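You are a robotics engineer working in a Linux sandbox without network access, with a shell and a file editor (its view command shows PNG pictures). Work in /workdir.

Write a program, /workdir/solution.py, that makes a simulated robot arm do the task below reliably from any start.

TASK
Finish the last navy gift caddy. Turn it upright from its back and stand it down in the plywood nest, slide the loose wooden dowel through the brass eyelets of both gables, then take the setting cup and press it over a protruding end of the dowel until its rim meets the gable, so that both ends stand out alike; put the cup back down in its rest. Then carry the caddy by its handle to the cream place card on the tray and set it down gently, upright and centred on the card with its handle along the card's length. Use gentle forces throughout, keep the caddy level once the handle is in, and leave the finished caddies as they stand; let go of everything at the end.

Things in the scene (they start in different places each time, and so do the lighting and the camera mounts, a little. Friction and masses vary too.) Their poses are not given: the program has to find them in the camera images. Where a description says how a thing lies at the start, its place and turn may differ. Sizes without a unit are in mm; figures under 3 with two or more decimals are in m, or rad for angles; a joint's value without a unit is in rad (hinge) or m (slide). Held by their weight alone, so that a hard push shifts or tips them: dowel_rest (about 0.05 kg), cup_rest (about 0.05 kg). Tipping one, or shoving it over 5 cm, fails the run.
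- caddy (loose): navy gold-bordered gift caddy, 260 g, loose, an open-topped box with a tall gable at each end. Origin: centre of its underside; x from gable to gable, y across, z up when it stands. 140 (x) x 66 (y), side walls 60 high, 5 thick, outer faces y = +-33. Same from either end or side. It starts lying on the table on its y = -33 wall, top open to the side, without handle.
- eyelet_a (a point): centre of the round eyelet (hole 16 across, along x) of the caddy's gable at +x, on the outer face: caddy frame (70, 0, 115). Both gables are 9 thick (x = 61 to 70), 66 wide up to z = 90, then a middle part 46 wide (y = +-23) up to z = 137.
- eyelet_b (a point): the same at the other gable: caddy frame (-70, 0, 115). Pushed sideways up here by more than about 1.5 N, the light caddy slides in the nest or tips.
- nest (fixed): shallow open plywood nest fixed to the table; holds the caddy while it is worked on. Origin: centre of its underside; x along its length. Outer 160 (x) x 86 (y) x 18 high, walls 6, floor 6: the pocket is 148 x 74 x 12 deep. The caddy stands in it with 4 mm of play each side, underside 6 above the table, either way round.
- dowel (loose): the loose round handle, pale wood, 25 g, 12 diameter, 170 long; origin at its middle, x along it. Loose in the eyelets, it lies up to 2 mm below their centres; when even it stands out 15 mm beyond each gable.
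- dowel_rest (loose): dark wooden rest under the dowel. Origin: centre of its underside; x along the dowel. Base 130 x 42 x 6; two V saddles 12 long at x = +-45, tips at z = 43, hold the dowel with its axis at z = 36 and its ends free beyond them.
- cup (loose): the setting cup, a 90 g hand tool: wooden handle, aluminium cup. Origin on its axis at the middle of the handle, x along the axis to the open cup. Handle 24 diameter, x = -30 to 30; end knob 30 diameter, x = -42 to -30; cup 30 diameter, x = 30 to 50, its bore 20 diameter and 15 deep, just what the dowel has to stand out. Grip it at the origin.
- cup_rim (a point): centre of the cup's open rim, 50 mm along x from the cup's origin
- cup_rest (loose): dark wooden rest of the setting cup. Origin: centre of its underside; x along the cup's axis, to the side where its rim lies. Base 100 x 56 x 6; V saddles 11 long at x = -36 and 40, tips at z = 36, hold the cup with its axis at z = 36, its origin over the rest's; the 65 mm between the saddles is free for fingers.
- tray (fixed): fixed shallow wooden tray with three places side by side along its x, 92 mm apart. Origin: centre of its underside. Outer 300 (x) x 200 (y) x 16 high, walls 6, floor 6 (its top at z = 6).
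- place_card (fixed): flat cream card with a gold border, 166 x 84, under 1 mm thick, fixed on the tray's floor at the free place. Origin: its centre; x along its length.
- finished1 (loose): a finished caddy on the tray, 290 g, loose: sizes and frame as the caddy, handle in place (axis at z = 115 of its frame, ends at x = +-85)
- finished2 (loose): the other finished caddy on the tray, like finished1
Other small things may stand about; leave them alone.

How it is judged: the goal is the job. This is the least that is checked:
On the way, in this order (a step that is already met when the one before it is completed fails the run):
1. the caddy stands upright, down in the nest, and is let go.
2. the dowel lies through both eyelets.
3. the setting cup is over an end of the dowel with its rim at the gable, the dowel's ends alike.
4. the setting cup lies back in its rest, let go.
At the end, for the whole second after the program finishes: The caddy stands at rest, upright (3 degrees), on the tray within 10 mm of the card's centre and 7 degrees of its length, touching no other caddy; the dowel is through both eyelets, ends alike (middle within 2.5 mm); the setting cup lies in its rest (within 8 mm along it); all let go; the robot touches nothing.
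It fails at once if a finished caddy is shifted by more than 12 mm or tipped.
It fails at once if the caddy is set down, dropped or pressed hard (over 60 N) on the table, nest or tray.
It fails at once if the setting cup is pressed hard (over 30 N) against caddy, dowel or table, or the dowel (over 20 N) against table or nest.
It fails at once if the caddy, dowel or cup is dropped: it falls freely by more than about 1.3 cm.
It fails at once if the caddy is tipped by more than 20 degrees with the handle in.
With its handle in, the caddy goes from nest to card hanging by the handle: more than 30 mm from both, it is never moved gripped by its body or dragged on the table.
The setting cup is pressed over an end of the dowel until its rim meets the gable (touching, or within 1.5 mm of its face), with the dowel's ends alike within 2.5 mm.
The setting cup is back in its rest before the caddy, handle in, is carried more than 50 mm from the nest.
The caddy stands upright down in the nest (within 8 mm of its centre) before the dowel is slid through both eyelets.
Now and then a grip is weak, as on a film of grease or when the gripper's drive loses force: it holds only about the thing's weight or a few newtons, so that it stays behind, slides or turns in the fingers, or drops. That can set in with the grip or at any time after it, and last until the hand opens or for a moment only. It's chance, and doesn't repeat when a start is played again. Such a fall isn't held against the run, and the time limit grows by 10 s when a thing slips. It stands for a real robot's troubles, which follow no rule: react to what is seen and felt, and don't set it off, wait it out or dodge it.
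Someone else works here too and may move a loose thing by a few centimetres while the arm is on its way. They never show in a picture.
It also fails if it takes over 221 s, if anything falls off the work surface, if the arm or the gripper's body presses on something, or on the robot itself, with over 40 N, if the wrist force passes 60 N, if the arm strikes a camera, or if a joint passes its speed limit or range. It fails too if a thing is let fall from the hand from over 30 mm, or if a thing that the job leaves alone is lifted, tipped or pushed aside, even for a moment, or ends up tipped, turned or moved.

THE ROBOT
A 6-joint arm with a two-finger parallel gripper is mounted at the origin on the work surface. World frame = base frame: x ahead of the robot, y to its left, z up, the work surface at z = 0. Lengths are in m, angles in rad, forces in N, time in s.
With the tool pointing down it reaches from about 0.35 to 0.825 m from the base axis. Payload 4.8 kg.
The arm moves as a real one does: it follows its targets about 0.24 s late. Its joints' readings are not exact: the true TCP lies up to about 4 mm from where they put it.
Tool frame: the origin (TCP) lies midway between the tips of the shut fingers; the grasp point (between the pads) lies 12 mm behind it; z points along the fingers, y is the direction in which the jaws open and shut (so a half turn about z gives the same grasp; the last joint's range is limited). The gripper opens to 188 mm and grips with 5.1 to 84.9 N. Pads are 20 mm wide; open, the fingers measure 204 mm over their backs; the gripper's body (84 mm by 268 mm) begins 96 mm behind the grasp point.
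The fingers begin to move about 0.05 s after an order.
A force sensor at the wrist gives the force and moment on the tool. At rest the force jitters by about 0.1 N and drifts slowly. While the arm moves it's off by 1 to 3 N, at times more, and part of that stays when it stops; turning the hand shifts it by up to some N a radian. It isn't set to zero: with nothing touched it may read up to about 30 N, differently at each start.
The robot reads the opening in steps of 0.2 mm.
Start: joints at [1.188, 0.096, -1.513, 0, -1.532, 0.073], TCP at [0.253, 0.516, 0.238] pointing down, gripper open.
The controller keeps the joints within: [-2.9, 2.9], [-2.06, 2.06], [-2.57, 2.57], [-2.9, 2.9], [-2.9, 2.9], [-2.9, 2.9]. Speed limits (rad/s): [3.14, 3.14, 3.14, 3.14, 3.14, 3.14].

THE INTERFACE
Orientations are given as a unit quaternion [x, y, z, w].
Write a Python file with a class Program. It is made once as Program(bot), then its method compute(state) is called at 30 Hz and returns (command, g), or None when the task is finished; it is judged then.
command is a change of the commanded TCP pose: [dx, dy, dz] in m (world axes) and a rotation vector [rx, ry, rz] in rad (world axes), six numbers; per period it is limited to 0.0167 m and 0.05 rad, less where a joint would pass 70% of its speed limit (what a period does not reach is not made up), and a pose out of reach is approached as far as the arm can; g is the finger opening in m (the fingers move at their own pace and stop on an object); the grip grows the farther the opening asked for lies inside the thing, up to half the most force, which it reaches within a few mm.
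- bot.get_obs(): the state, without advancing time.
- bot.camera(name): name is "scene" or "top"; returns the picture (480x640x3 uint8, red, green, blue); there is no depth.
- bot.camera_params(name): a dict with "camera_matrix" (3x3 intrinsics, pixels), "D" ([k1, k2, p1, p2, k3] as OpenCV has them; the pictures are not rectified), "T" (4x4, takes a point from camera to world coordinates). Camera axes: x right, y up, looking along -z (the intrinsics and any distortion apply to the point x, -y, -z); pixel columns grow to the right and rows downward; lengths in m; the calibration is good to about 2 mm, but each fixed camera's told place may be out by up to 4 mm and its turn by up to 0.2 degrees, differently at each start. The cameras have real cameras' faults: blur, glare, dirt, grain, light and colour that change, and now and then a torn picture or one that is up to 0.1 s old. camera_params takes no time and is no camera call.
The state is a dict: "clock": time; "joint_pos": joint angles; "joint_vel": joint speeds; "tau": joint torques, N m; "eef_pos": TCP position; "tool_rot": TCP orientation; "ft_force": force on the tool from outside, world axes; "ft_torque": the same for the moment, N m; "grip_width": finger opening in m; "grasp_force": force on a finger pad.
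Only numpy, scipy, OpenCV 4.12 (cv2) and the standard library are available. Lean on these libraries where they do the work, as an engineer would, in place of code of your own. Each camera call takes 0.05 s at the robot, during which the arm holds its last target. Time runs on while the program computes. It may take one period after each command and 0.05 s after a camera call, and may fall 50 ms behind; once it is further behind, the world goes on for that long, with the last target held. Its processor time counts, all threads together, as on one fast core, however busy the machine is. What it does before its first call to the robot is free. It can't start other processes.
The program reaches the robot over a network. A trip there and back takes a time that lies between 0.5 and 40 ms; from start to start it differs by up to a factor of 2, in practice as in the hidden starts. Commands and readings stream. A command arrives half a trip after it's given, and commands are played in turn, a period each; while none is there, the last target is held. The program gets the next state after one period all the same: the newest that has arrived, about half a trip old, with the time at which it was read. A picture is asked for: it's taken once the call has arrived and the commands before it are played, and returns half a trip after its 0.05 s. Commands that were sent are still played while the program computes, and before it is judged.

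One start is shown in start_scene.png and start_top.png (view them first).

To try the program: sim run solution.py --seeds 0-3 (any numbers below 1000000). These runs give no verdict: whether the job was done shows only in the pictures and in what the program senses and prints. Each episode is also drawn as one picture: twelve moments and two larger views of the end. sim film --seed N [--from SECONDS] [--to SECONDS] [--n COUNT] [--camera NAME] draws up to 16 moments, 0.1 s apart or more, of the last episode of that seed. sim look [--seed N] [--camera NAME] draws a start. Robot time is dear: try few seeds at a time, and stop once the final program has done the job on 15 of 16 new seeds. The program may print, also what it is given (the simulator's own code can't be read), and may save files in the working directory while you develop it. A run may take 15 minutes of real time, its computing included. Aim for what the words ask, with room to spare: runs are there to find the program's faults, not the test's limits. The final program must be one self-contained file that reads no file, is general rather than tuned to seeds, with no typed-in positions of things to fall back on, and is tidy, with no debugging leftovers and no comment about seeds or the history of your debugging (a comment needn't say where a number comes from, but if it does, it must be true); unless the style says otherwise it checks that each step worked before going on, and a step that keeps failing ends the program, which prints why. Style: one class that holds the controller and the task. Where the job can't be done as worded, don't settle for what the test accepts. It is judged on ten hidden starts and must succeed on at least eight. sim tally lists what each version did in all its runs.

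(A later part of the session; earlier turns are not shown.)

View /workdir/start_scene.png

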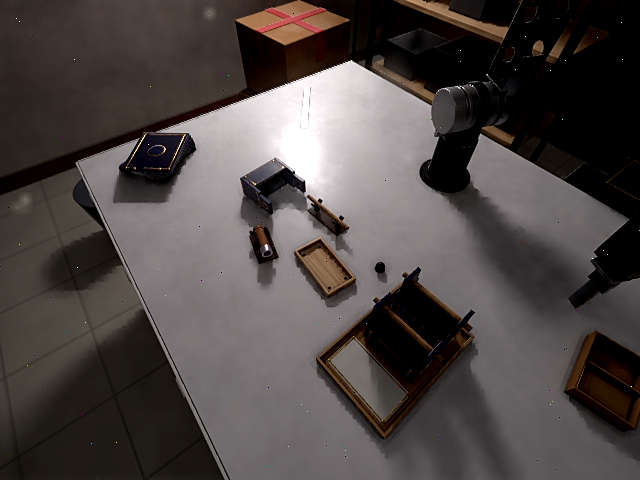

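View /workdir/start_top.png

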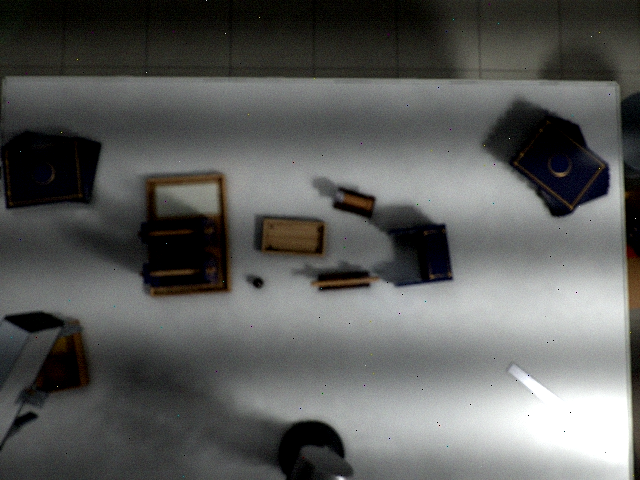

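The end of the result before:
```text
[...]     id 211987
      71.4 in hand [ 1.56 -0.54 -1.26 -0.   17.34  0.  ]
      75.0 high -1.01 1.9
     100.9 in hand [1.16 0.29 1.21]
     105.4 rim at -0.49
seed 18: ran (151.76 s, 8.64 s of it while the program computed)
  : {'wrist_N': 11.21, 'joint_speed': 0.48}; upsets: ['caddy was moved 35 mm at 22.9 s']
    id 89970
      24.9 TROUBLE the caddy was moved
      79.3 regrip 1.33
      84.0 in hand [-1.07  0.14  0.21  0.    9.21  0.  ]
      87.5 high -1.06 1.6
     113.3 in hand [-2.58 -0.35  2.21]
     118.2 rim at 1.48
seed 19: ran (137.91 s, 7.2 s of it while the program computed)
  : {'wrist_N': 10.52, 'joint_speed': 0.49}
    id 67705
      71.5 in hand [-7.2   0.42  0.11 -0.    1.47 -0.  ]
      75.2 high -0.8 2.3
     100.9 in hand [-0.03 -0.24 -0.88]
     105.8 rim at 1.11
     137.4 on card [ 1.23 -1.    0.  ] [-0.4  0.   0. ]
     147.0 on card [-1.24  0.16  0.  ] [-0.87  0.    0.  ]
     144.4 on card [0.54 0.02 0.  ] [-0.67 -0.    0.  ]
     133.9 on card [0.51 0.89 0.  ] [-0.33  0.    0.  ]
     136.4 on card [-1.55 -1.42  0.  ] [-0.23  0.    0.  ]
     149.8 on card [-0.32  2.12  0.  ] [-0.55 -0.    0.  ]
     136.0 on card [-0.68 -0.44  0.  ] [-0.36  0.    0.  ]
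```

```bash
cd /workdir; awk '/^seed 16:/,/^seed 17:/' dev/log_12-19.txt | cut -c1-230 | sed -n 24,100p; python3 dev/ld.py 91927 84 118; cp dev/p.png dev/p2.png;python3 dev/ld.py 91927 pic 80 97 110
```

View /workdir/dev/p.png

View /workdir/dev/p2.png

```text
      54.4 confirm caddy 0.67 0.66 [0.46 0.42] 0.24
      66.1 seat [ 0.12  0.05  0.05 -0.07 -0.29  1.53]
      69.5 caddy [(0.54, [595.0, -26.0, 6.0], 0)]
      69.5 caddy off [-1.84  0.09  0.    0.    0.    3.92]
      69.5 rod dowel [(0.41, [417.0, -109.0, 36.0]), (-0.02, [593.0, -11.0, 119.0])]
      69.5 rod cup [(0.63, [690.0, -179.0, 36.0])]
      69.5 dowel offset [-57.92 187.79 -83.  ] cup [-0.8  0.  36. ]
      69.5 step thread_dowel
      73.0 confirm dowel 0.71 0.65 [-0.05  1.9 ] -0.01
      80.0 in hand [ 2.17 -0.02  0.86 -0.    7.86  0.  ]
      83.4 high -1.09 0.9
      89.2 push True [22.62  0.13]
      95.3 push True [22.67  0.08]
      98.6 caddy [(0.5, [595.0, -26.0, 6.0], 0)]
      98.6 caddy off [ 0.29 -0.11  0.    0.    0.    1.45]
      98.6 rod dowel [(0.45, [594.0, -14.0, 119.0])]
      98.6 rod cup [(0.62, [691.0, -179.0, 36.0])]
      98.6 dowel offset [12.03  0.    0.  ] cup [-0.75 -0.   36.  ]
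      98.6 step draw_dowel_back
     104.9 regrip 22.18
     106.9 TROUBLE the hand met something on its way
     110.5 caddy [(0.5, [595.0, -26.0, 6.0], 0)]
     110.5 caddy off [ 0.1  -0.21  0.    0.    0.    2.44]
     110.5 rod dowel [(0.44, [594.0, -13.0, 119.0]), (0.21, [558.0, -54.0, 41.0]), (0.17, [556.0, -25.0, 44.0]), (0.43, [595.0, -38.0, 117.0]), (0.37, [592.0, -14.0, 117.0])]
     110.5 rod cup [(0.62, [691.0, -179.0, 36.0])]
     110.5 dowel offset [12.51  0.    0.  ] cup [-0.95 -0.   36.  ]
     110.5 step draw_dowel_back
     117.8 TROUBLE the hand met something on its way
     121.4 caddy [(0.5, [595.0, -26.0, 6.0], 0)]
     121.4 caddy off [ 0.06 -0.19  0.    0.    0.    3.92]
     121.4 rod dowel [(0.45, [593.0, -13.0, 119.0]), (0.44, [596.0, -39.0, 117.0]), (0.1, [548.0, 19.0, 50.0]), (0.38, [592.0, -13.0, 117.0])]
     121.4 rod cup [(0.63, [690.0, -179.0, 36.0])]
     121.4 dowel offset [12.89  0.    0.  ] cup [-1.22  0.   36.  ]
     121.4 step draw_dowel_back
     128.5 TROUBLE the hand met something on its way
     132.2 caddy [(0.5, [595.0, -26.0, 6.0], 0)]
     132.2 caddy off [-0.   -0.25  0.    0.    0.    3.61]
     132.2 rod dowel [(0.46, [593.0, -13.0, 119.0]), (0.13, [561.0, -55.0, 45.0]), (0.07, [554.0, -4.0, 50.0]), (0.45, [597.0, -44.0, 117.0])]
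     132.2 rod cup [(0.63, [690.0, -179.0, 36.0])]
     132.2 dowel offset [12.82  0.    0.  ] cup [-0.81  0.   36.  ]
     132.2 step draw_dowel_back
     139.4 TROUBLE the hand met something on its way
     143.0 caddy [(0.49, [595.0, -26.0, 6.0], 0)]
     143.0 caddy off [-0.23  0.01  0.    0.    0.    4.57]
     143.0 rod dowel [(0.45, [593.0, -13.0, 119.0]), (0.18, [560.0, -54.0, 45.0]), (0.21, [549.0, -3.0, 45.0]), (0.46, [597.0, -47.0, 118.0]), (0.43, [600.0, -67.0, 118.0]), (0.07, [550.0, 17.0, 56.0])]
     143.0 rod cup [(0.63, [690.0, -179.0, 36.0])]
     143.0 dowel offset [-21.33   1.11  -1.27] cup [-0.98  0.   36.  ]
     143.0 step thread_dowel
     156.8 in hand [ 3.73 -0.47 -0.28 -0.   -8.24 -0.  ]
     160.8 high 2.85 1.2
     164.6 high -0.08 0.4
     171.6 push True [22.56  0.11]
     177.8 push True [22.74  0.06]
     181.0 caddy [(0.49, [595.0, -25.0, 6.0], 0)]
     181.0 caddy off [ 0.33 -0.12  0.    0.    0.    1.7 ]
     181.0 rod dowel [(0.45, [593.0, -12.0, 119.0])]
     181.0 rod cup [(0.63, [690.0, -179.0, 36.0])]
     181.0 dowel offset [13.13  0.    0.  ] cup [-1.09  0.   36.  ]
     181.0 step draw_dowel_back
     187.8 TROUBLE the hand met something on its way
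     191.5 caddy [(0.47, [595.0, -26.0, 6.0], 0)]
     191.5 caddy off [-0.15 -0.06  0.    0.    0.    6.49]
     191.5 rod dowel [(0.44, [593.0, -13.0, 119.0]), (0.17, [555.0, -22.0, 43.0]), (0.25, [559.0, -57.0, 41.0]), (0.43, [596.0, -37.0, 117.0]), (0.09, [551.0, 15.0, 54.0]), (0.37, [592.0, -13.0, 117.0])]
     191.5 rod cup [(0.62, [690.0, -179.0, 36.0])]
     191.5 dowel offset [13.18  0.    0.  ] cup [-0.95  0.   36.  ]
     191.5 step draw_dowel_back
     198.6 TROUBLE the hand met something on its way
     202.2 caddy [(0.5, [595.0, -26.0, 6.0], 0)]
     202.2 caddy off [ 0.03 -0.14  0.    0.    0.    4.89]
     202.2 rod dowel [(0.43, [593.0, -12.0, 119.0]), (0.17, [555.0, -25.0, 45.0]), (0.14, [559.0, -49.0, 45.0]), (0.43, [596.0, -40.0, 117.0]), (0.17, [556.0, -24.0, 49.0]), (0.4, [600.0, -68.0, 118.0]), (0.06, [548.0, 31.0, 58.0]
     202.2 rod cup [(0.62, [691.0, -179.0, 36.0])]
     202.2 dowel offset [13.94  0.    0.  ] cup [-0.96  0.   36.  ]
    Stopped: draw_dowel_back keeps failing: the hand met something on its way.
seed 17: ran (138.32 s, 6.69 s of it while the program computed)
[0.0, 25.3, 29.2, 33.8, 50.4, 54.4, 69.5, 73.0, 80.0, 98.6, 110.5, 121.4, 132.2, 143.0, 156.8, 181.0, 191.5, 202.2]
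```

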